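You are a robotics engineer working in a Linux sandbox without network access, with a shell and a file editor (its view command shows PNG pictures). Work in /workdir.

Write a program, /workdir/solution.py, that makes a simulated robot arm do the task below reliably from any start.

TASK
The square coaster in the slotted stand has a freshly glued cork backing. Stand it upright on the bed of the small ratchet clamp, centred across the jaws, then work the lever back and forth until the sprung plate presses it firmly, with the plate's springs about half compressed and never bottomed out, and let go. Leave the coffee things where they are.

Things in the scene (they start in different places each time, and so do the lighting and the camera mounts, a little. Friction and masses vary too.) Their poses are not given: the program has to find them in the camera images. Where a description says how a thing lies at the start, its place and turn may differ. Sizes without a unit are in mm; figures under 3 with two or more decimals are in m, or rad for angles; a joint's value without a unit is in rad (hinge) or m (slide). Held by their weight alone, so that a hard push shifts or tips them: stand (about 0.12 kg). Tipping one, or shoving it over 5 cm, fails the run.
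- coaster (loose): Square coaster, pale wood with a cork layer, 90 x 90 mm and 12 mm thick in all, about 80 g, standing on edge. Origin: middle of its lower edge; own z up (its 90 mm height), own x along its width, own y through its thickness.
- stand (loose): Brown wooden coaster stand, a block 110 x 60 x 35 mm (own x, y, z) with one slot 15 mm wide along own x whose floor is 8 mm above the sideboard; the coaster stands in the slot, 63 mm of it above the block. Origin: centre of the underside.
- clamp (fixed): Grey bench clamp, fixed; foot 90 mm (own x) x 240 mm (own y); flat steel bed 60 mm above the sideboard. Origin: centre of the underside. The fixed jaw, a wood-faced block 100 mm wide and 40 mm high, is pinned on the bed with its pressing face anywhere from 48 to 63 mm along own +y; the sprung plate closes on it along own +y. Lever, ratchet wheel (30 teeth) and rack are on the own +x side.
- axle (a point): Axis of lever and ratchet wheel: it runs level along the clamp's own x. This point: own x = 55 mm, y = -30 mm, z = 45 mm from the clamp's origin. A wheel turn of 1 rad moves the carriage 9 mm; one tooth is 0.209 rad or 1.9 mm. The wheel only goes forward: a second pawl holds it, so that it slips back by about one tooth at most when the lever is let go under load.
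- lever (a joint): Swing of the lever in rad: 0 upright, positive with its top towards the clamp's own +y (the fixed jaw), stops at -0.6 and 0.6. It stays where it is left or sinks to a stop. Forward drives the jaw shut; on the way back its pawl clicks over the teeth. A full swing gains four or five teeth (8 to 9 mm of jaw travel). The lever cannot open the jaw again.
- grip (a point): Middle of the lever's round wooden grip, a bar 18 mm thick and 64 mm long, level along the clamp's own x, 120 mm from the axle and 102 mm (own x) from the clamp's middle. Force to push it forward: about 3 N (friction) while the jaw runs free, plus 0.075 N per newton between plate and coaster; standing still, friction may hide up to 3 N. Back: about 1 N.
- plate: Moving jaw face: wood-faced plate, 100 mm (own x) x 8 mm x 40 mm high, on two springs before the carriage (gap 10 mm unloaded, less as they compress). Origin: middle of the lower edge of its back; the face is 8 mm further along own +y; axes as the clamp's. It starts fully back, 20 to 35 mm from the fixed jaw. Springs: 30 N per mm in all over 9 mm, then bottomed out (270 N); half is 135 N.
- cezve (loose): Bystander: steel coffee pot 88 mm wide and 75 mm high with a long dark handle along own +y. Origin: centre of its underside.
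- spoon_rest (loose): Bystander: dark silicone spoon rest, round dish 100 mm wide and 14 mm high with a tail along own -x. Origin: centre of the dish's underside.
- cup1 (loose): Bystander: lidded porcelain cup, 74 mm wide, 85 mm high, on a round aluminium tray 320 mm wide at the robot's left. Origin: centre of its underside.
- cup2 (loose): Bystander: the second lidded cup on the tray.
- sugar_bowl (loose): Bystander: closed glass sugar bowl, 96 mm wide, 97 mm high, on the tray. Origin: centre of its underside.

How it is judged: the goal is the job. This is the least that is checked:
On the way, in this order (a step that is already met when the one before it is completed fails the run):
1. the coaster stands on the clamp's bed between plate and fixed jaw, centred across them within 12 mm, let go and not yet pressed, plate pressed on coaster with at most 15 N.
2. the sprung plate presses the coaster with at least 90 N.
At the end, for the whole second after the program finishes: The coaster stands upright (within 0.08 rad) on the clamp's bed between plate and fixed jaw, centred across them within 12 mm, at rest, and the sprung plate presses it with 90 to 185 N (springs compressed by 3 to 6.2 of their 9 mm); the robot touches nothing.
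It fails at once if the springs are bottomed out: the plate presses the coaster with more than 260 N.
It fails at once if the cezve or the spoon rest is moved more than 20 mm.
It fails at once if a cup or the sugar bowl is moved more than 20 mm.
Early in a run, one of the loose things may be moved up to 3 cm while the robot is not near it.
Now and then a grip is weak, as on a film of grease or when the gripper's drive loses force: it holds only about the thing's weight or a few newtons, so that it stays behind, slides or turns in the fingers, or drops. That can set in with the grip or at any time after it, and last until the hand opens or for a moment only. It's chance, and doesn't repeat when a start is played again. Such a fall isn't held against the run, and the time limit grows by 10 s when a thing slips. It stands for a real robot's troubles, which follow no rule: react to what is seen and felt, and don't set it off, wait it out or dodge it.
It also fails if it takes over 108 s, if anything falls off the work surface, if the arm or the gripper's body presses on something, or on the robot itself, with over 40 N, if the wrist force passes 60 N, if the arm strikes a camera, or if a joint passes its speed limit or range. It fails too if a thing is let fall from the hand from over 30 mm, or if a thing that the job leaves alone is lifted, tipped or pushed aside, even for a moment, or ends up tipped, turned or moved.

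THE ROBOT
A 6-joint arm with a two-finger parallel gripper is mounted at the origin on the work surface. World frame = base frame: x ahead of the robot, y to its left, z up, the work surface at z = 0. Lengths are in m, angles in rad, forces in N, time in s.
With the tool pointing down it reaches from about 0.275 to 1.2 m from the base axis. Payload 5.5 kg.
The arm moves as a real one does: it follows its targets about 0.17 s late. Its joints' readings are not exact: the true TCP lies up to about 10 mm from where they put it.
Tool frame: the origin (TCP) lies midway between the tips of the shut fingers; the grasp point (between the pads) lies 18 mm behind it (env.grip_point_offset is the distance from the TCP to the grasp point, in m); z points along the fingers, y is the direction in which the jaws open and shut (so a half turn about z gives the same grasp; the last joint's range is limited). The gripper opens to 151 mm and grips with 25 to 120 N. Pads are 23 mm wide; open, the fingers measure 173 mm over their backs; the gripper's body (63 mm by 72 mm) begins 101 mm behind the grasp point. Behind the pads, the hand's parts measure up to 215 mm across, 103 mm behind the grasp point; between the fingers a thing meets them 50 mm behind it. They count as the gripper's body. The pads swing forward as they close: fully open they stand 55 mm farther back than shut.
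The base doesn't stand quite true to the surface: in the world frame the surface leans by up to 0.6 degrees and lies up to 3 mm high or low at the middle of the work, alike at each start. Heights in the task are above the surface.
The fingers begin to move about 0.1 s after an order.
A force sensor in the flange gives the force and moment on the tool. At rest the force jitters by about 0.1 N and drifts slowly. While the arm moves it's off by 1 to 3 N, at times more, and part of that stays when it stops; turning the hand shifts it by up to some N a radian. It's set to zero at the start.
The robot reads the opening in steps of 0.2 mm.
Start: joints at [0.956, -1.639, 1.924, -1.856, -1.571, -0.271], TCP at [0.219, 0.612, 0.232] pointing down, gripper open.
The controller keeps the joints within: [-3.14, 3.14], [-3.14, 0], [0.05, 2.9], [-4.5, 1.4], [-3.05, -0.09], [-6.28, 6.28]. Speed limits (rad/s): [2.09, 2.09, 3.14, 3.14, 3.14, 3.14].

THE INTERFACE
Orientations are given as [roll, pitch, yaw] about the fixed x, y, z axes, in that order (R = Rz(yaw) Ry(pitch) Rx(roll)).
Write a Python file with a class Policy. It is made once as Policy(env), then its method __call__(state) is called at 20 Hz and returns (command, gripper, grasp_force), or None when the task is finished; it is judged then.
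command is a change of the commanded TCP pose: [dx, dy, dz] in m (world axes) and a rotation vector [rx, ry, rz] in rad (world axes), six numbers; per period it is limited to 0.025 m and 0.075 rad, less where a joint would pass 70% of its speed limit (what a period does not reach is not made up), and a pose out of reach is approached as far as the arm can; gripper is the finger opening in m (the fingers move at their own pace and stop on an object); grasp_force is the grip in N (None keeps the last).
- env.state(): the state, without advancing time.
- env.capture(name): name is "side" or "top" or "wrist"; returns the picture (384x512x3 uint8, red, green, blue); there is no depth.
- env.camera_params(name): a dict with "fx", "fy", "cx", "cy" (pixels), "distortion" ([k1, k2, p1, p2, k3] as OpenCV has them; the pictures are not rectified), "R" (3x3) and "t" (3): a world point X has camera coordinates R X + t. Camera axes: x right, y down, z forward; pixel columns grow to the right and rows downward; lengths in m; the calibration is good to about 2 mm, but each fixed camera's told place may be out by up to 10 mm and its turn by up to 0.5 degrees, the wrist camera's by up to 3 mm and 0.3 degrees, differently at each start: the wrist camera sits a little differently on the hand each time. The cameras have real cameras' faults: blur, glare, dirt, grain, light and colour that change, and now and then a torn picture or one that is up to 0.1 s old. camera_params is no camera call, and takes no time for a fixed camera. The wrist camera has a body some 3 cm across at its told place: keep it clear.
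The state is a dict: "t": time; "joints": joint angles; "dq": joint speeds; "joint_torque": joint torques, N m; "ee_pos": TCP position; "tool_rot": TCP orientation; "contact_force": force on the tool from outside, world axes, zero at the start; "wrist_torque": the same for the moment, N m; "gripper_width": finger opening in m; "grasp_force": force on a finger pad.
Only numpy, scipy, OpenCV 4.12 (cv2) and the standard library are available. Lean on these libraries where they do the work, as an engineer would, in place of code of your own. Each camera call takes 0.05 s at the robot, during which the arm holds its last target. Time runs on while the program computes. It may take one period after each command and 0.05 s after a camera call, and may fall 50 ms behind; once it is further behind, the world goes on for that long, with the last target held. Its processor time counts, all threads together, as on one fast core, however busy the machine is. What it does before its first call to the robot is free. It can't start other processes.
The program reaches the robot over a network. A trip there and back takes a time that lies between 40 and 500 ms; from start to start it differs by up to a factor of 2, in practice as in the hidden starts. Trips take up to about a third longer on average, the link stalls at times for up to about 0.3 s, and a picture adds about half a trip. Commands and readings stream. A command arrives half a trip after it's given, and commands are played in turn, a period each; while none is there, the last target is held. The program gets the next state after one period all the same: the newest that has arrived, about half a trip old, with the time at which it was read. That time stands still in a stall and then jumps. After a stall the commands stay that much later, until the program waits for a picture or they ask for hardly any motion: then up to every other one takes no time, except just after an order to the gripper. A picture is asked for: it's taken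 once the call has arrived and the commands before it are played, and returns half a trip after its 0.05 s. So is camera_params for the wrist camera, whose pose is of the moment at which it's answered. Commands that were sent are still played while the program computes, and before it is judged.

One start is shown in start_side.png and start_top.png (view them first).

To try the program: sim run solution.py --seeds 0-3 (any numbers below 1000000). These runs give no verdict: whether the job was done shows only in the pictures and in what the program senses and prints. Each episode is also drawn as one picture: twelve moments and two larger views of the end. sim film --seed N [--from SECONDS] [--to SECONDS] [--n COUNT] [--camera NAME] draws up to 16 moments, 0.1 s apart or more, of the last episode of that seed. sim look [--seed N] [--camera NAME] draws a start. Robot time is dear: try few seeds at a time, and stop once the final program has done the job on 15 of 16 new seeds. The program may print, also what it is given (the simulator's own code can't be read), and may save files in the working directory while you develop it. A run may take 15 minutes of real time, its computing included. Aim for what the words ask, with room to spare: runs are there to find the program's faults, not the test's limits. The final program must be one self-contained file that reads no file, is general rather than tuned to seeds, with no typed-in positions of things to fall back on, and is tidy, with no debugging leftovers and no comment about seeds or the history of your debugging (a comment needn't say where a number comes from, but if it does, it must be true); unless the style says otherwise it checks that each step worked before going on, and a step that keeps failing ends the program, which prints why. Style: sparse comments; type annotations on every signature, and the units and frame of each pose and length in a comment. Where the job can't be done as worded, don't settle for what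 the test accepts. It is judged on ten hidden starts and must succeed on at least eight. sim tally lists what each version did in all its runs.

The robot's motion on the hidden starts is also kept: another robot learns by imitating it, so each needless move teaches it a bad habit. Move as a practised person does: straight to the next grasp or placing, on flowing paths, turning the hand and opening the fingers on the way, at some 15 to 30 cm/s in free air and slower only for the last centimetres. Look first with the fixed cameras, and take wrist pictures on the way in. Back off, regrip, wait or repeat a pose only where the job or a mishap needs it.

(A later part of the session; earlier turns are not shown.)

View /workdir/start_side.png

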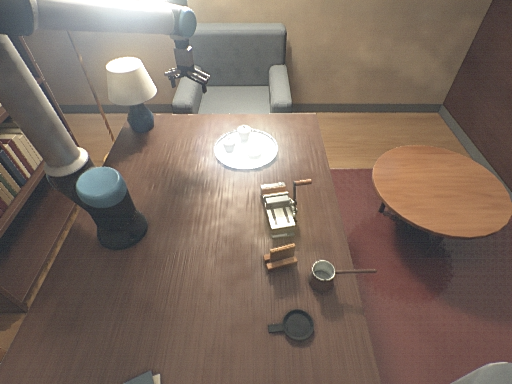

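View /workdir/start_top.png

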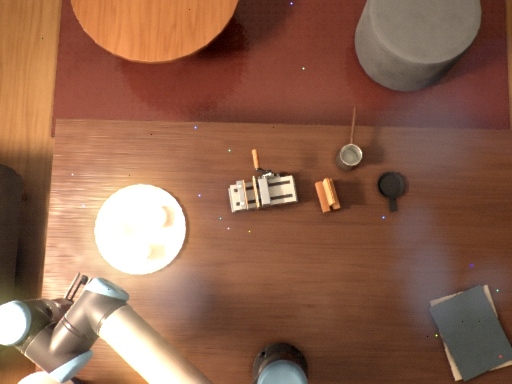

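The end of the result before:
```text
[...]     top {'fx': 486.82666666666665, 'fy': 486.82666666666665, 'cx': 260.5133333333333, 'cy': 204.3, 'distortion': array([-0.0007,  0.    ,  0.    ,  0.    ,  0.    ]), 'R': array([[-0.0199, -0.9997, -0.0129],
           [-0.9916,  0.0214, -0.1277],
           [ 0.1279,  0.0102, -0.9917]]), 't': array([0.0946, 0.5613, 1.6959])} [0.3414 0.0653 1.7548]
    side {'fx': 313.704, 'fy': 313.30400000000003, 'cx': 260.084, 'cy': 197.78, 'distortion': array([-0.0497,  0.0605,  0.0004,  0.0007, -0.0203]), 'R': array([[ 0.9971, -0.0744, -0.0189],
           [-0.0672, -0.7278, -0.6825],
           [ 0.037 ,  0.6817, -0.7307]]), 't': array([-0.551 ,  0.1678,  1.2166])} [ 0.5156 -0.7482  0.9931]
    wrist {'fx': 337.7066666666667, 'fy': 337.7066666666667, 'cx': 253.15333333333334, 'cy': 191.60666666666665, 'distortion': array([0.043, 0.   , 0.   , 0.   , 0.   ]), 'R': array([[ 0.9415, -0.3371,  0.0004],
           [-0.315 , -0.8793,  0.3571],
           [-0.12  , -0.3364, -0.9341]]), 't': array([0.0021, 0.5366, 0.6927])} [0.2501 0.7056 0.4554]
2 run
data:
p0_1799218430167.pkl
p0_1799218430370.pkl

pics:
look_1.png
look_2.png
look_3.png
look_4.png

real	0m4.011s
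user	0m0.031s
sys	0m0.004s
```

```bash
cd /workdir; cat > dev/u.py <<'E'
import numpy as np, cv2, pickle, glob
def K(p): return np.array([[p['fx'],0,p['cx']],[0,p['fy'],p['cy']],[0,0,1.]])
def proj(p,X):
    X=np.asarray(X,float).reshape(-1,3)
    return cv2.projectPoints(X,cv2.Rodrigues(np.array(p['R']))[0],np.array(p['t']),K(p),np.array(p['distortion']))[0].reshape(-1,2)
def ray(p,uv):
    n=cv2.undistortPoints(np.array(uv,float).reshape(-1,1,2),K(p),np.array(p['distortion'])).reshape(-1,2)
    R=np.array(p['R']); return -R.T@np.array(p['t']), np.c_[n,np.ones(len(n))]@R
def back(p,uv,z):
    c,d=ray(p,uv); return c+d*((z-c[2])/d[:,2])[:,None]
def ortho(im,p,z,x0,x1,y0,y1,r):
    xs=np.arange(x1,x0,-r); ys=np.arange(y1,y0,-r)
    X,Y=np.meshgrid(xs,ys,indexing='ij')
    uv=proj(p,np.c_[X.ravel(),Y.ravel(),np.full(X.size,z)]).reshape(*X.shape,2).astype(np.float32)
    return cv2.remap(im,uv[...,0],uv[...,1],cv2.INTER_CUBIC)
def save(f,im): cv2.imwrite(f,np.ascontiguousarray(im[...,::-1]))
E
python3 -c "
import sys;sys.path.insert(0,'dev')
from u import *
o=[]
for f in sorted(glob.glob('data/p0_*')):
    d=pickle.load(open(f,'rb'))
    o.append(np.hstack([d['top'],ortho(d['top'],d['top_p'],.06,.4,.784,-.4,.4,.001)]))
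save('/tmp/a.png',np.vstack(o))
"
```

View /tmp/a.png

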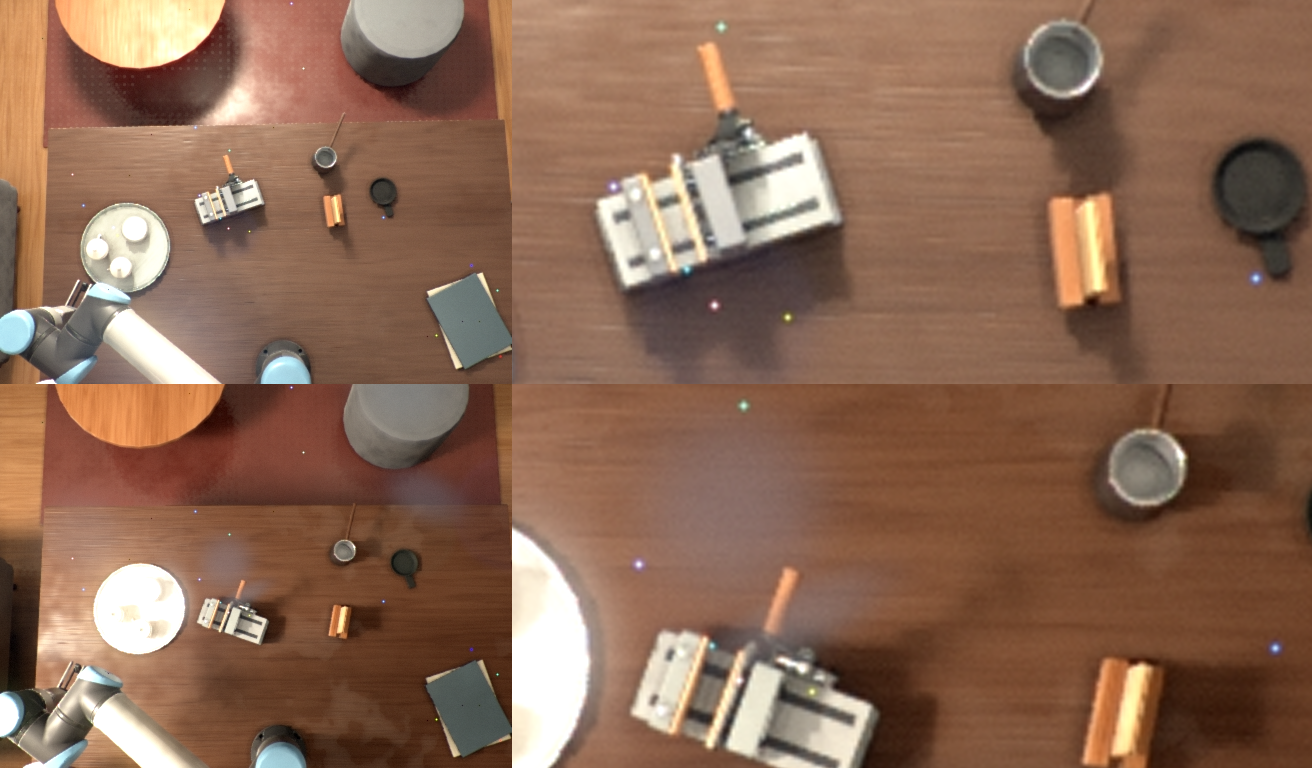

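```bash
cd /workdir; cat > dev/probe1.py <<'E'
import numpy as np, pickle, os, time
from scipy.spatial.transform import Rotation as Ro
def down(y): return Ro.from_euler('xyz',[np.pi,0,y])
class Policy:
    def __init__(s, env):
        s.env=env; s.g=s.run(); s.w=0.15; s.shots=[]
    def __call__(s, st):
        s.st=st
        return next(s.g,None)
    def move(s,p,R,v=0.25):
        p=np.array(p); p0=s.p; R0=s.R; rv=(R*R0.inv()).as_rotvec()
        n=int(max(np.linalg.norm(p-p0)/v*1.5,np.linalg.norm(rv)/0.8,0.4)*20)
        f0=0
        for i in range(1,n+1):
            u=i/n; f=3*u*u-2*u**3
            yield (np.r_[(p-p0)*(f-f0),rv*(f-f0)],s.w,None); f0=f
        s.p=p; s.R=R
    def shot(s):
        for i in range(8): yield (np.zeros(6),s.w,None)
        im=s.env.capture('wrist'); p=s.env.camera_params('wrist'); st=s.env.state()
        s.shots.append((im,p,st)); print(st['t'],st['ee_pos']-s.p, st['contact_force'])
    def run(s):
        s.p=s.st['ee_pos'].copy(); s.R=Ro.from_euler('xyz',s.st['tool_rot'])
        c=np.array([.571,.192,0]); a=.33; Rc=Ro.from_euler('z',a)
        for off,dy,w in [((0,0.08,.25),0,.15),((0.0,0.0,.20),0,.15),((0,0,.2),np.pi/2,.15),((0.0,0.04,.19),0,.04),((0.1,-.09,.21),0,.04),((-.02,-.12,.22),0,.15)]:
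            s.w=w
            yield from s.move(c+Rc.apply(off),down(a+dy)); yield from s.shot()
        c=np.array([.533,-.173,0])
        for off,w in [((0,0.08,.22),.15),((0.0,0.0,.18),.10),((0,0,.14),.05)]:
            s.w=w
            yield from s.move(c+np.array(off),down(0.08)); yield from s.shot()
        pickle.dump(s.shots,open('/workdir/data/p1.pkl','wb'))
E
sim run dev/probe1.py --seeds 1; python3 -c "
import sys;sys.path.insert(0,'dev')
from u import *
S=pickle.load(open('data/p1.pkl','rb'))
save('/tmp/a.png',np.vstack([np.hstack([S[3*i+j][0] for j in range(3)]) for i in range(3)]))
"
```

View /tmp/a.png

```text
seed 1: ran (19.66 s)
  peaks (forces smoothed over 0.04 s; joint_speed as a share of its limit): {'wrist_N': 1.93, 'joint_speed': 0.39}
  printed:
    3.5833 [-3.80122978e-06 -7.79109877e-06 -1.06965935e-05] [-4.43393495 -0.17584721 -0.13691177]
    4.9667 [1.57693290e-06 1.18264953e-06 1.71723979e-05] [-4.28669407 -0.31259404  0.07132291]
    7.7583 [-1.29659983e-05  9.41986959e-06 -1.22696110e-05] [1.52447906 2.87128548 0.07356098]
    10.55 [-1.99745716e-05 -9.68606738e-07 -1.91549239e-05] [-3.46557092 -1.09037064  0.15545238]
    12.325 [6.75626691e-06 1.12767475e-05 1.79025468e-05] [-4.04869266e+00 -5.76666928e-01  1.18954022e-03]
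    13.875 [ 4.96912083e-06 -2.41931621e-06  7.56442160e-06] [-3.34059319 -0.40701065  0.18448964]
    15.7167 [-1.05186307e-05 -1.64026627e-06 -1.37491011e-05] [-4.65999525  0.17697663 -0.35916584]
    17.05 [-4.92565769e-06  6.17906121e-06 -2.33578643e-07] [-5.33191552  0.12039041  0.37804134]
    18.2917 [ 4.48787189e-06 -1.34158029e-05  1.13262633e-05] [-5.18761997 -0.16265074  0.49439724]
seed 1 drawn, picture: /workdir/pics/film_3_1.png
1 run
```

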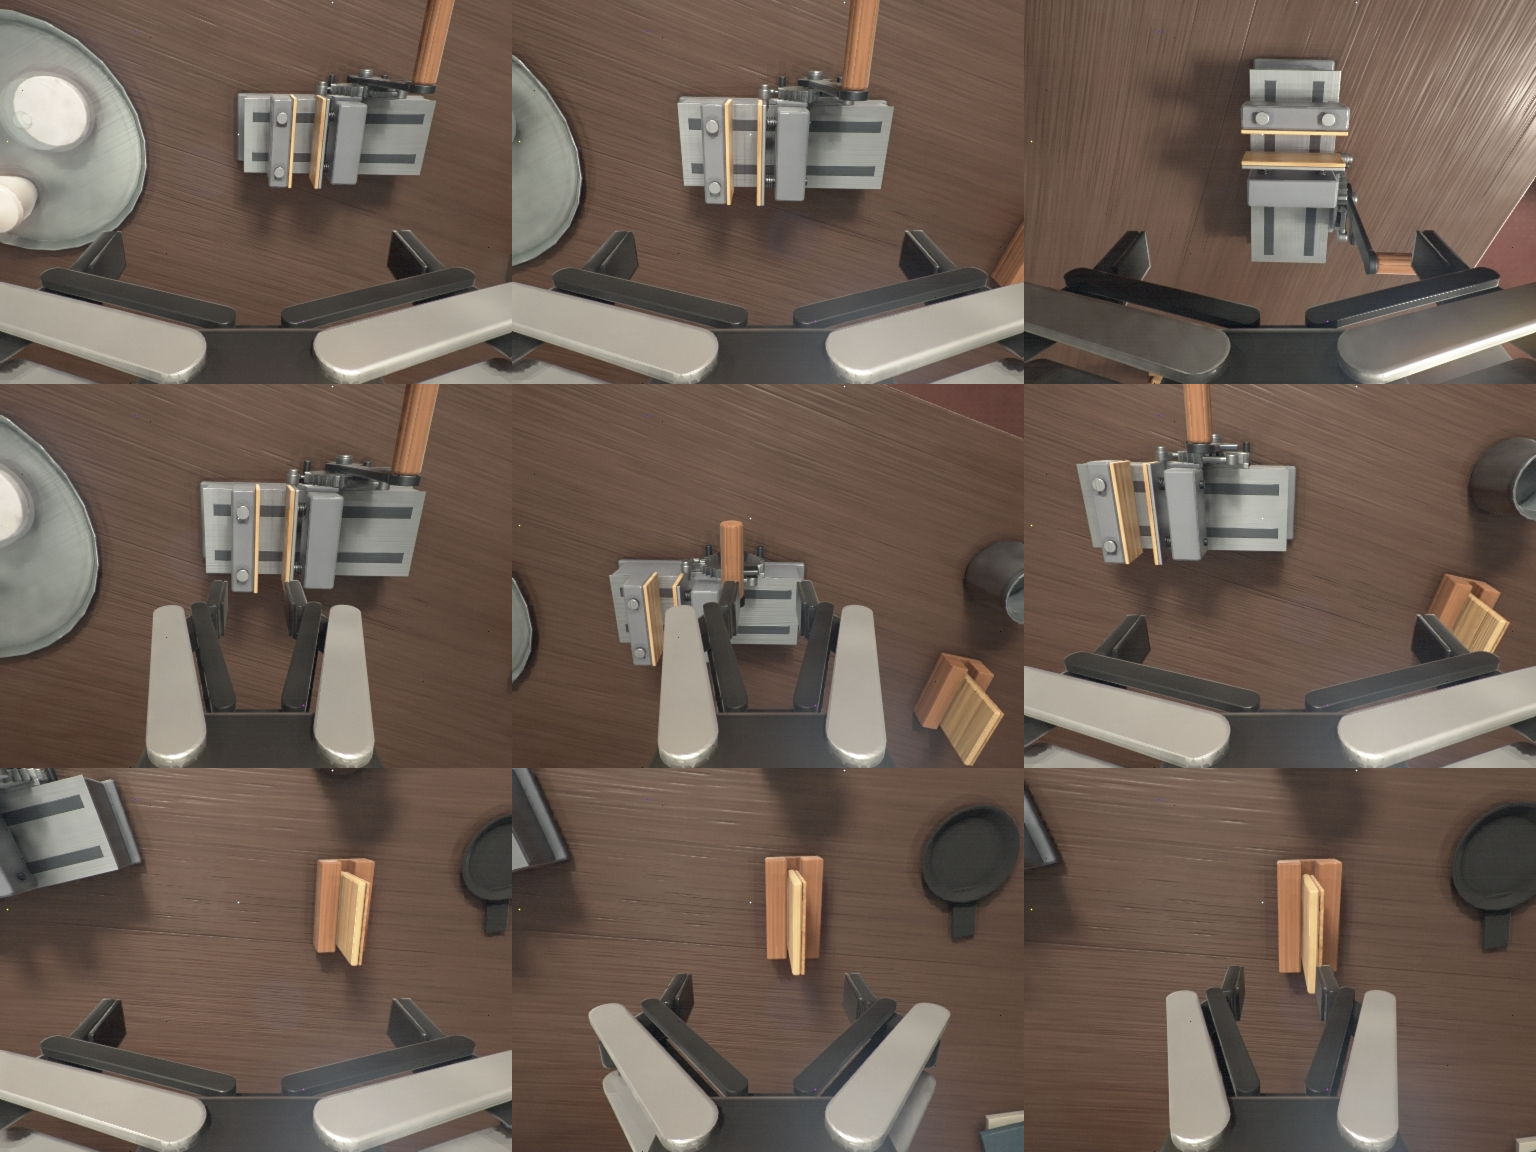

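```bash
cd /workdir; python3 -c "
import sys;sys.path.insert(0,'dev')
from u import *
S=pickle.load(open('data/p1.pkl','rb'))
z=lambda im,x,y,w,h,k=5: cv2.resize(im[y:y+h,x:x+w],None,fx=k,fy=k,interpolation=cv2.INTER_CUBIC)
save('/tmp/a.png',np.vstack([z(S[1][0],150,60,250,160),z(S[3][0],190,60,250,160)]))
save('/tmp/b.png',np.hstack([z(S[2][0],205,50,170,230,4),z(S[6][0],290,70,110,230,4),z(S[8][0],235,70,110,230,4)]))
"
```

View /tmp/a.png

View /tmp/b.png

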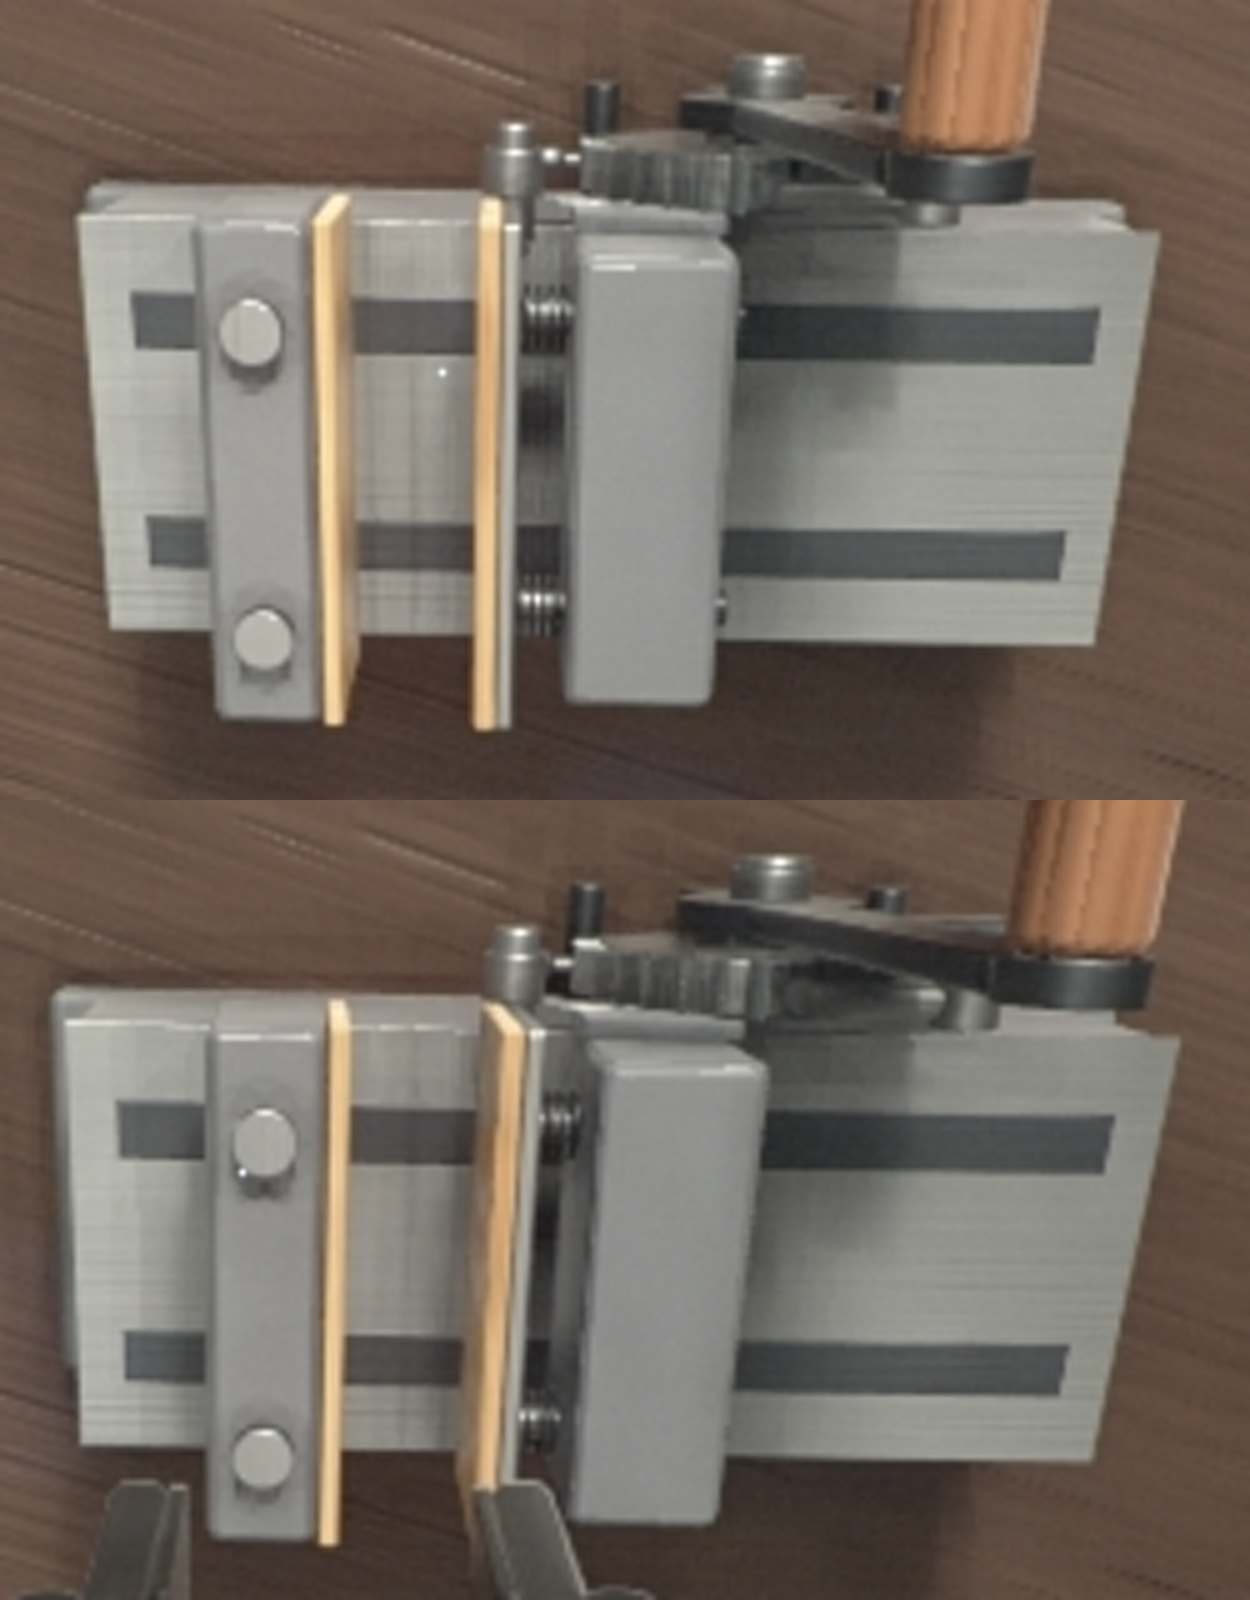

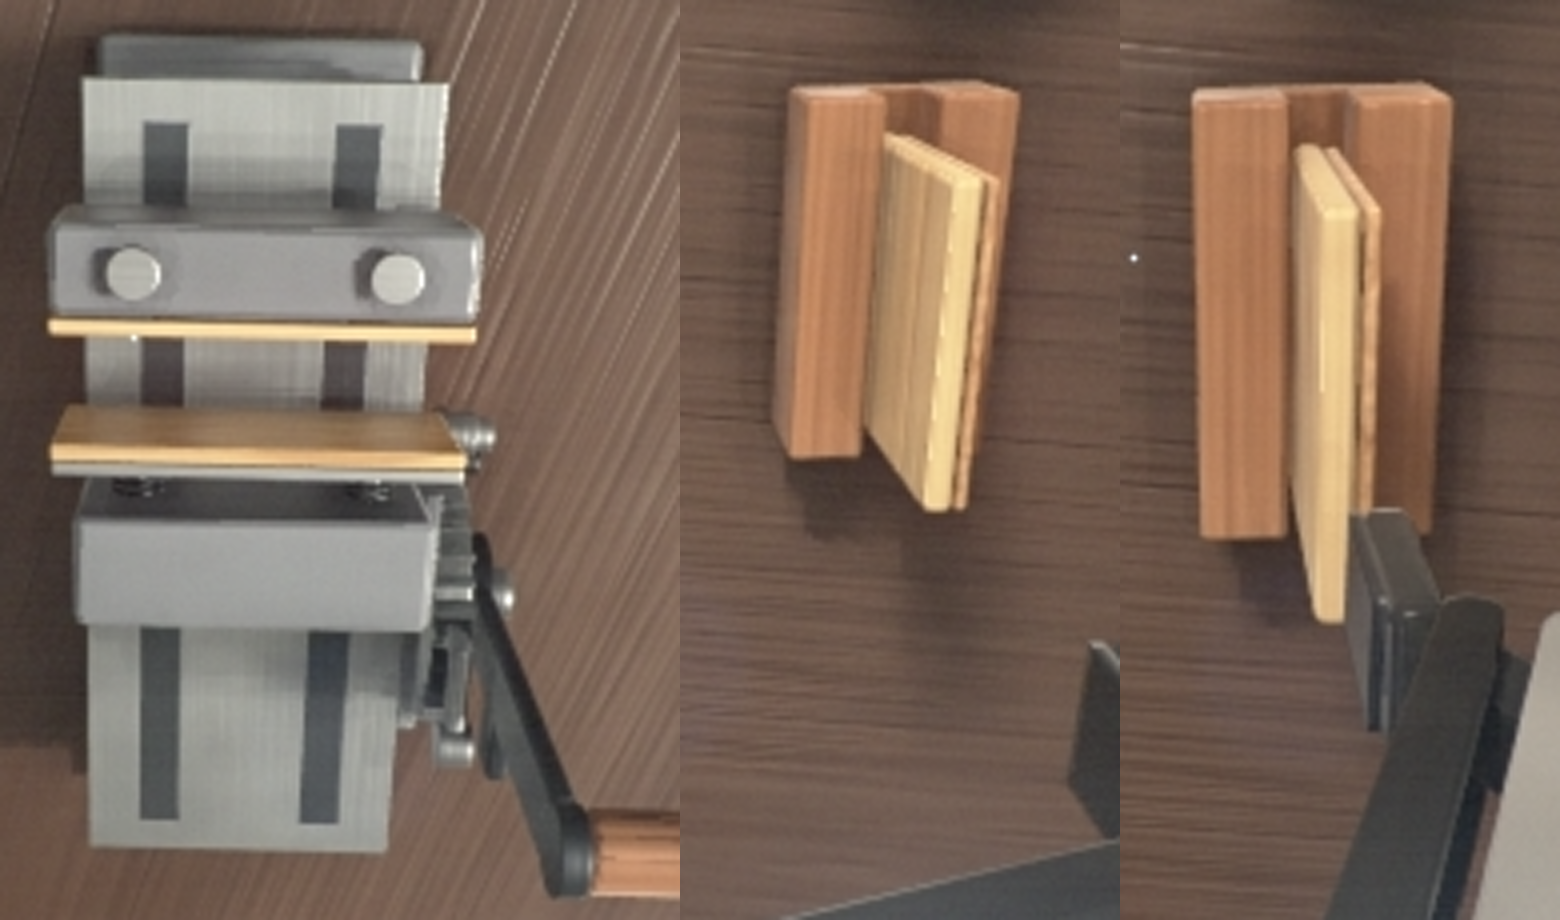

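```bash
cd /workdir; cat > dev/tri.py <<'E'
import sys;sys.path.insert(0,'dev')
from u import *
np.set_printoptions(precision=1,suppress=True)
S=pickle.load(open('data/p1.pkl','rb'))
V={1:((150,60),5,0),3:((190,60),5,800),2:((205,50),4,0)}
def tri(pts):
    A=np.zeros((3,3));b=np.zeros(3);rs=[]
    for v,q in zip((1,3,2),pts):
        if q is None: continue
        o,k,dy=V[v]; uv=np.array(o)+(np.array(q)-[0,dy]+.5)/k-.5
        c,d=ray(S[v][1],uv); d=d[0]/np.linalg.norm(d); M=np.eye(3)-np.outer(d,d);A+=M;b+=M@c;rs.append((M,c))
    X=np.linalg.solve(A,b); return X,max(np.linalg.norm(M@(X-c)) for M,c in rs)
P={'bed++':[(78,214),(65,1019),(448,84)],'bed+-':[(1160,231),(1180,1038),(387,852)],'bed-+':[(111,629),(79,1444),(83,77)],'bed--':[(1094,644),(1093,1460),(90,845)],
's++o':[(131,292),(116,1101),(382,126)],'s++i':[(135,349),(119,1158),(336,125)],'s-+i':[(146,515),(123,1331),(189,123)],'s-+o':[(150,564),(126,1380),(144,122)],
's+-o':[(1101,308),(1115,1116),(339,824)],'s--o':[(1060,579),(1063,1394),(141,819)],
'fw+f':[(337,220),(347,1025),(475,342)],'fw-f':[(344,724),(338,1545),(49,334)],'fw+b':[(314,220),(326,1025),(475,327)],
'pw+f':[(478,220),(500,1030),(464,455)],'pw-f':[(474,729),None,(52,447)],'pb+':[(520,224),(543,1032),(464,482)],'pb-':[(511,729),None,(52,474)],
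'c+f':[(580,262),(600,1070),(433,524)],'c+b':[(738,266),(768,1072),(430,631)],'c-f':[(563,701),(568,1522),(76,517)],'c-b':[(712,703),(718,1525),(76,625)],
'f+b':[(194,224),(214,1030),(485,230)],'f-b':[(217,720),(209,1538),(50,222)],'pin+':[(250,331),(265,1142),(398,279)],'pin-':[(264,637),(264,1457),(133,273)]}
T={k:tri(v) for k,v in P.items()}
B=np.array([T[k][0] for k in list(P)[:4]]);c=B.mean(0);ey=(B[0]+B[2]-B[1]-B[3]);a=np.arctan2(-ey[0],ey[1]);print(c*1e3,a)
R=np.array([[np.cos(a),-np.sin(a),0],[np.sin(a),np.cos(a),0],[0,0,1]])
for k,(X,e) in T.items(): print(k,R.T@(X-c)*1e3+[0,0,60],round(e*1e3,1))
E
python3 dev/tri.py
```

```text
[589.4 179.8  70.4] 0.3109728725398008
bed++ [ 44.6 109.4  60.6] 0.9
bed+- [  44.9 -108.9   61.1] 0.8
bed-+ [-44.6 109.4  60. ] 1.1
bed-- [ -44.9 -109.8   58.3] 0.8
s++o [29.2 99.6 61.3] 0.9
s++i [17.8 99.5 61.4] 0.8
s-+i [-18.4  99.5  61.2] 0.9
s-+o [-29.5  99.3  60.5] 0.8
s+-o [ 29.7 -99.   61.9] 0.8
s--o [-29.4 -99.9  59.5] 0.6
fw+f [49.  54.  98.5] 1.5
fw-f [-50.3  54.   98.7] 0.8
fw+b [48.9 57.8 98.8] 1.4
pw+f [ 49.1  27.7 100.6] 1.4
pw-f [-49.8  27.2 101.3] 0.5
pb+ [ 49.   20.5 101.3] 0.9
pb- [-50.2  19.9  99.7] 0.3
c+f [ 42.6   9.7 100.8] 1.2
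c+b [ 43.2 -18.4 103.5] 0.7
c-f [-44.3   9.5  99.4] 0.9
c-b [-45.  -20.4  97.2] 0.7
f+b [ 48.1  78.8 100.6] 0.2
f-b [-49.4  79.4  99. ] 0.8
pin+ [ 29.4  68.9 103.9] 0.7
pin- [-30.6  68.8 102.2] 0.6
```

```bash
cd /workdir; mkdir -p data/look; for s in $(seq 0 35); do f=$(sim look --seed $s --camera top | awk '{print $2}'); mv $f data/look/top_$s.png; done; python3 -c "
import cv2,numpy as np
im=[cv2.imread(f'data/look/top_{i}.png')[100:290,130:450] for i in range(36)]
cv2.imwrite('/tmp/a.png',np.vstack([np.hstack(im[5*i:5*i+5]) for i in range(7)]))
"
```

View /tmp/a.png

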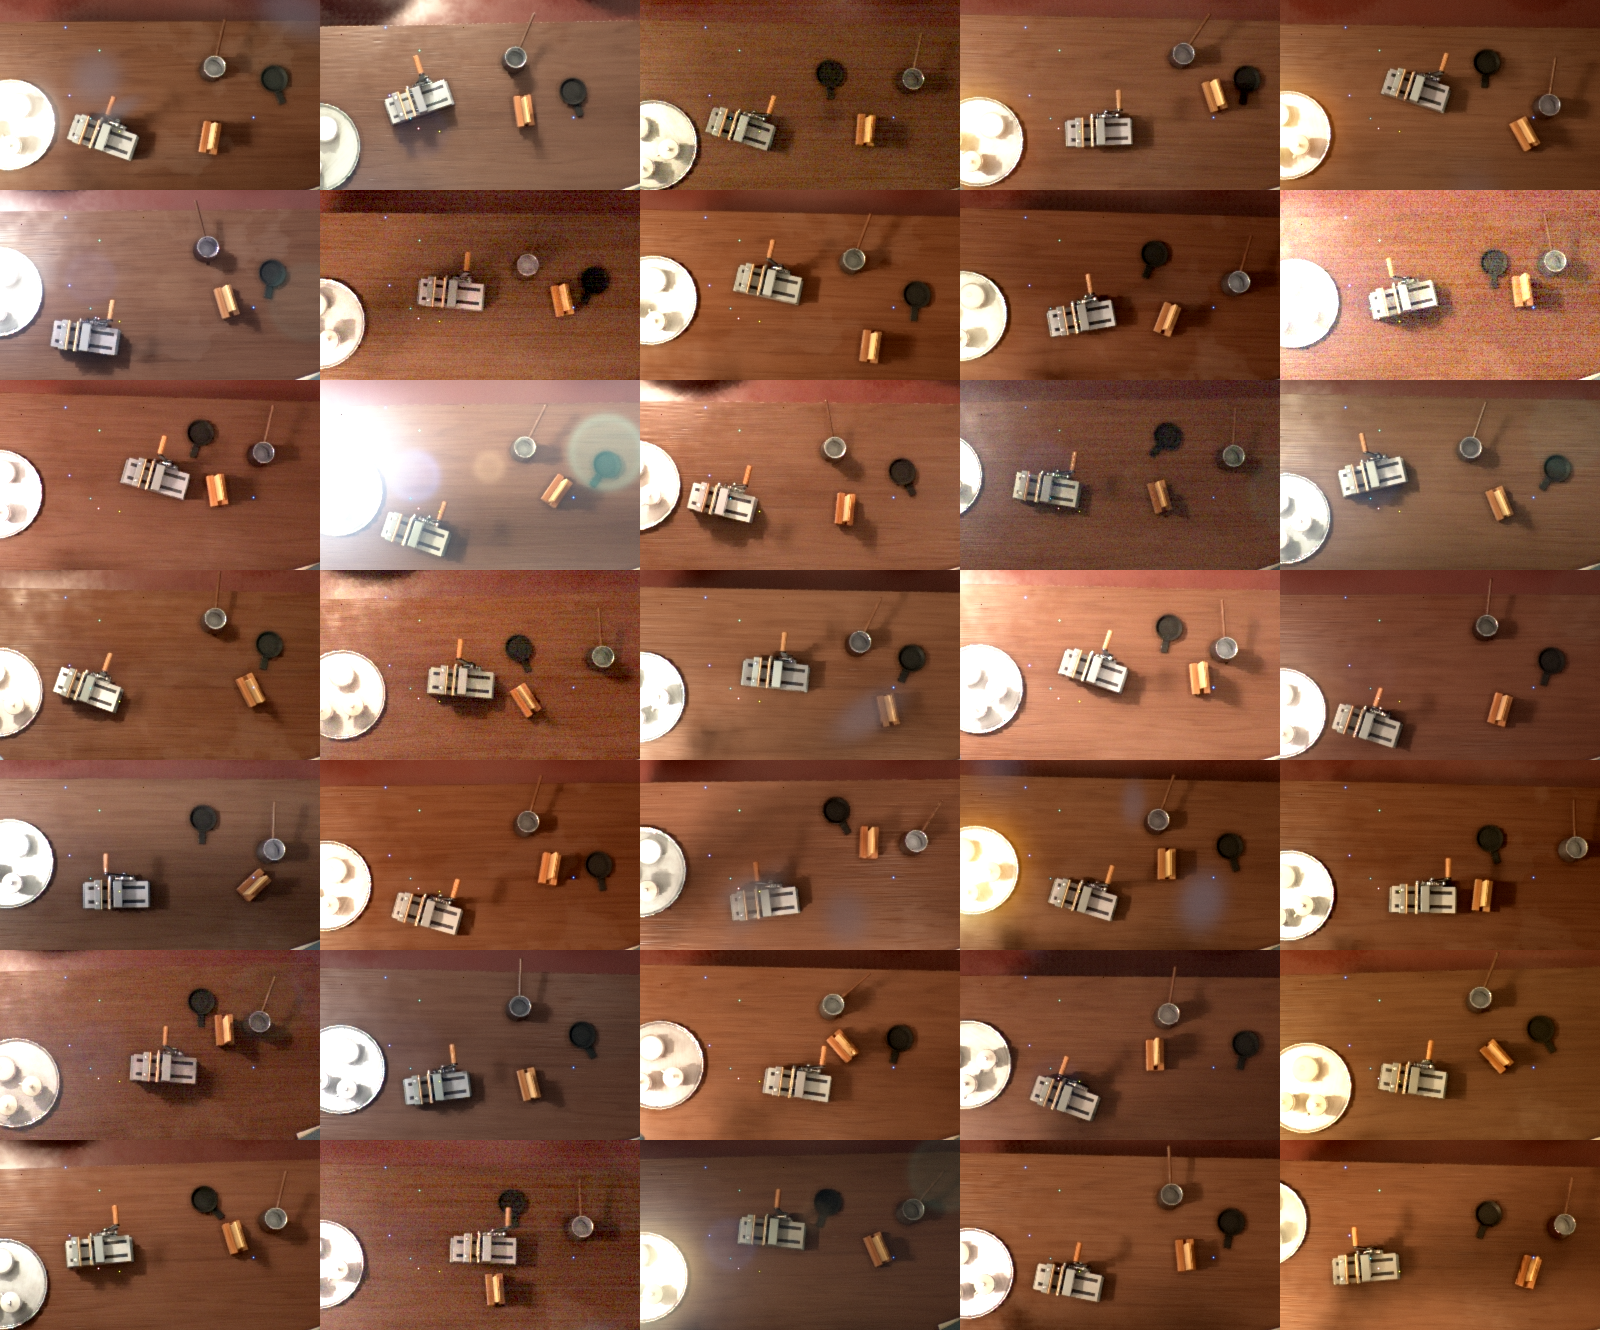

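```bash
cd /workdir; cat > dev/vis.py <<'E'
from __future__ import annotations

from dataclasses import dataclass
from typing import Any, Callable, Generator, Sequence

import cv2
import numpy as np
from scipy.interpolate import BSpline
from scipy.ndimage import gaussian_filter1d
from scipy.optimize import least_squares
from scipy.spatial.transform import Rotation

cv2.setNumThreads(1)

Array = np.ndarray
Colour = tuple[int, int, int]
Box = tuple[Sequence[float], Sequence[float], Colour]  # opposite corners (m, own frame), RGB
MM = 1e-3

BED_Z, JAW_TOP = 0.060, 0.100
PLATE_FACE = 0.028
AXLE_Y, AXLE_Z = -0.030, 0.045
GRIP_X, LEVER_LENGTH, GRIP_RADIUS = 0.102, 0.120, 0.009
SLOT_FLOOR, STAND_TOP = 0.008, 0.035
SIDE, THICKNESS = 0.090, 0.012

TABLE, STEEL, GREY, DARK = (125, 80, 58), (200, 192, 175), (180, 172, 175), (70, 60, 58)
PALE, BROWN, ORANGE = (245, 195, 120), (200, 118, 66), (228, 140, 78)


def pose(x: float, y: float, z: float = 0.0, yaw: float = 0.0, roll: float = 0.0, pitch: float = 0.0) -> Array:
    """4x4 transform from a place (m) and angles (rad), both in the parent frame."""
    T = np.eye(4)
    T[:3, :3] = Rotation.from_euler("xyz", [roll, pitch, yaw]).as_matrix()
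    T[:3, 3] = x, y, z
    return T


def apply(T: Array, points: Any) -> Array:
    """Points (m) from the frame that T describes into its parent frame."""
    return np.asarray(points, float) @ T[:3, :3].T + T[:3, 3]


def yaw_of(T: Array) -> float:
    return float(np.arctan2(T[1, 0], T[0, 0]))


def box(x0: float, x1: float, y0: float, y1: float, z0: float, z1: float, colour: Colour) -> Box:
    """Box from its extents in mm, own frame."""
    return np.array([x0, y0, z0]) * MM, np.array([x1, y1, z1]) * MM, colour


def grip_point(angle: Any) -> Array:
    """Middle of the lever's grip (m, clamp frame) at a lever angle (rad)."""
    angle = np.asarray(angle, float)
    return np.stack([np.full_like(angle, GRIP_X), AXLE_Y + LEVER_LENGTH * np.sin(angle),
                     AXLE_Z + LEVER_LENGTH * np.cos(angle)], -1)


CLAMP_BOXES = [box(-45, 45, -110, 110, 0, 60, STEEL), box(-30, -18, -100, 100, 60, 60, DARK),
               box(18, 30, -100, 100, 60, 60, DARK), box(47, 70, -60, 0, 20, 65, DARK),
               box(-45, 45, 10, 20, 61, 61, DARK), box(-45, 45, -20, 10, 60, 100, GREY),
               box(-50, 50, 21, 28, 60, 100, PALE), box(-50, 50, 59, 80, 60, 100, GREY),
               box(-50, 50, 55, 59, 60, 100, PALE)]
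STAND_BOXES = [box(-55, 55, -30, 30, 0, 35, BROWN), box(-55, 55, -7.5, 7.5, 35, 35, TABLE),
               box(-45, 45, -6, 6, 35, 98, PALE)]


class View:
    """An undistorted picture with its camera's pose (camera frame in the world, m)."""

    def __init__(self, picture: Array, params: dict[str, Any], camera: Array) -> None:
        self.K = np.array([[params["fx"], 0, params["cx"]], [0, params["fy"], params["cy"]], [0, 0, 1.0]])
        clean = cv2.undistort(picture, self.K, np.asarray(params["distortion"], float))
        self.image = clean.astype(np.float32)
        self.camera = camera

    def project(self, points: Array) -> Array:
        """Pixels of world points (m)."""
        q = ((points - self.camera[:3, 3]) @ self.camera[:3, :3]) @ self.K.T
        return q[..., :2] / q[..., 2:]

    def sample(self, pixels: Array) -> Array:
        uv = pixels.astype(np.float32)
        return cv2.remap(self.image, uv[..., 0], uv[..., 1], cv2.INTER_LINEAR, borderMode=cv2.BORDER_REPLICATE)

    def plan(self, centre: Array, half: Array, step: float) -> Array:
        """The picture laid on the level plane through centre (m, world), half (cells) to each side."""
        cell = np.c_[[step, 0, 0], [0, step, 0], centre - np.r_[half * step, 0] - self.camera[:3, 3]]
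        H = self.K @ self.camera[:3, :3].T @ cell
        blur = 0.4 * step * self.K[0, 0] / (self.camera[2, 3] - centre[2])
        return cv2.warpPerspective(cv2.GaussianBlur(self.image, (0, 0), max(blur, 0.5)), H,
                                   tuple(int(n) for n in 2 * half + 1),
                                   flags=cv2.INTER_LINEAR | cv2.WARP_INVERSE_MAP, borderMode=cv2.BORDER_REPLICATE)


def camera_pose(params: dict[str, Any]) -> Array:
    """Camera frame in the world (m)."""
    T = np.eye(4)
    T[:3, :3], T[:3, 3] = params["R"], params["t"]
    return np.linalg.inv(T)


def paint(boxes: list[Box], T: Array, eye: Array, centre: Array, half: int, step: float) -> Array:
    """Boxes at pose T as View.plan would show them from eye; all in m, world frame."""
    fine = 2
    canvas = np.full((fine * (2 * half + 1),) * 2 + (3,), TABLE, np.uint8)
    for low, high, colour in boxes:
        corners = apply(T, np.array(np.meshgrid(*zip(low, high), indexing="ij")).reshape(3, 8).T)
        flat = eye + (corners - eye) * ((centre[2] - eye[2]) / (corners[:, 2:] - eye[2]))
        cells = np.round(16 * (fine * ((flat - centre)[:, :2] / step + half + 0.5) - 0.5)).astype(np.int32)
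        cv2.fillConvexPoly(canvas, cv2.convexHull(cells), [0.7 * c for c in colour], shift=4)
        cv2.fillConvexPoly(canvas, cv2.convexHull(cells[1::2]), colour, shift=4)
    return cv2.resize(canvas, (2 * half + 1,) * 2, interpolation=cv2.INTER_AREA).astype(np.float32)


def features(plan: Array, step: float) -> Array:
    """Fine detail in brightness and in warmth of colour, which outlasts glare and shadow."""
    both = cv2.transform(plan, np.array([[0.33, 0.34, 0.33], [0.7, 0.0, -0.7]]))
    return both - cv2.GaussianBlur(both, (0, 0), 0.02 / step)


def match(view: View, boxes: list[Box], centre: Array, reach: Sequence[float], yaws: Array, step: float,
          allowed: Callable[[Array], Array] | None = None) -> tuple[Array, float]:
    """Best upright pose (m, world) of the boxes within reach (m, x and y) of centre, and its score."""
    height = max(high[2] for _, high, _ in boxes) / 2
    level = centre + [0, 0, height]
    size = max(np.hypot(*np.maximum(np.abs(low), np.abs(high))[:2]) for low, high, _ in boxes)
    half, span = int((size + 0.012) / step), np.ceil(np.array(reach) / step).astype(int)
    plan = features(view.plan(level, span + half, step), step)
    grid = centre + step * np.stack(np.meshgrid(np.arange(-span[0], span[0] + 1), np.arange(-span[1], span[1] + 1), 0), -1)[:, :, 0]
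    mask = True if allowed is None else allowed(grid)
    best = (pose(*centre), -1.0)
    for yaw in yaws:
        model = features(paint(boxes, pose(*centre, yaw), view.camera[:3, 3], level, half, step), step)
        scores = cv2.matchTemplate(plan, model, cv2.TM_CCOEFF_NORMED) * mask
        _, score, _, (col, row) = cv2.minMaxLoc(scores)
        if score > best[1]:
            best = (pose(*grid[row, col], yaw), score)
    return best


def survey(view: View) -> tuple[Array, float, Array, float]:
    middle, reach = np.array([0.55, 0.0, 0.0]), (0.25, 0.50)
    clamp, _ = match(view, CLAMP_BOXES, middle, reach, np.arange(-np.pi / 2, np.pi / 2, 0.12), 0.005)
    clamp, s1 = match(view, CLAMP_BOXES, clamp[:3, 3], (0.02, 0.02), yaw_of(clamp) + np.arange(-0.12, 0.13, 0.03), 0.0025)
    def beside(points: Array) -> Array:
        own = apply(np.linalg.inv(clamp), points)
        return (np.abs(own[..., 0]) > 0.07) | (np.abs(own[..., 1]) > 0.14)
    stand, _ = match(view, STAND_BOXES, middle, reach, np.arange(-np.pi / 2, np.pi / 2, 0.2), 0.005, beside)
    stand, s2 = match(view, STAND_BOXES, stand[:3, 3], (0.02, 0.02), yaw_of(stand) + np.arange(-0.2, 0.21, 0.05), 0.0025)
    return clamp, s1, stand, s2
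E
cat > dev/t_top.py <<'E'
import sys,time;sys.path.insert(0,'dev')
import u,pickle,glob
from vis import *
p=pickle.load(open(sorted(glob.glob('data/p0_*'))[0],'rb'))['top_p']
o=[]
for i in range(36):
    im=cv2.imread(f'data/look/top_{i}.png')[...,::-1].copy()
    t=time.process_time(); v=View(im,p,camera_pose(p)); c,s1,s,s2=survey(v); t=time.process_time()-t
    print(i,np.round([*c[:2,3],yaw_of(c),s1,*s[:2,3],yaw_of(s),s2,t],2))
    for T,b in ((c,CLAMP_BOXES[0]),(s,STAND_BOXES[0])):
        (x0,y0,_),(x1,y1,z),_=b
        cv2.polylines(im,[v.project(apply(T,[[x0,y0,z],[x1,y0,z],[x1,y1,z],[x0,y1,z]])).round().astype(np.int32)],True,(0,255,0))
    o.append(im[100:290,130:450])
u.save('/tmp/a.png',np.vstack([np.hstack(o[5*i:5*i+5]) for i in range(7)]))
E
python3 dev/t_top.py
```

View /tmp/a.png

```text
Traceback (most recent call last):
  File "/workdir/dev/t_top.py", line 8, in <module>
    t=time.process_time(); v=View(im,p,camera_pose(p)); c,s1,s,s2=survey(v); t=time.process_time()-t
                                                                  ~~~~~~^^^
  File "/workdir/dev/vis.py", line 145, in survey
    clamp, _ = match(view, CLAMP_BOXES, middle, reach, np.arange(-np.pi / 2, np.pi / 2, 0.12), 0.005)
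               ~~~~~^^^^^^^^^^^^^^^^^^^^^^^^^^^^^^^^^^^^^^^^^^^^^^^^^^^^^^^^^^^^^^^^^^^^^^^^^^^^^^^^^
  File "/workdir/dev/vis.py", line 135, in match
    model = features(paint(boxes, pose(*centre, yaw), view.camera[:3, 3], level, half, step), step)
                     ~~~~~^^^^^^^^^^^^^^^^^^^^^^^^^^^^^^^^^^^^^^^^^^^^^^^^^^^^^^^^^^^^^^^^^^
  File "/workdir/dev/vis.py", line 113, in paint
    cv2.fillConvexPoly(canvas, cv2.convexHull(cells[1::2]), colour, shift=4)
                               ~~~~~~~~~~~~~~^^^^^^^^^^^^^
cv2.error: OpenCV(4.12.0) /io/opencv/modules/imgproc/src/convhull.cpp:143: error: (-215:Assertion failed) total >= 0 && (depth == CV_32F || depth == CV_32S) in function 'convexHull'
```

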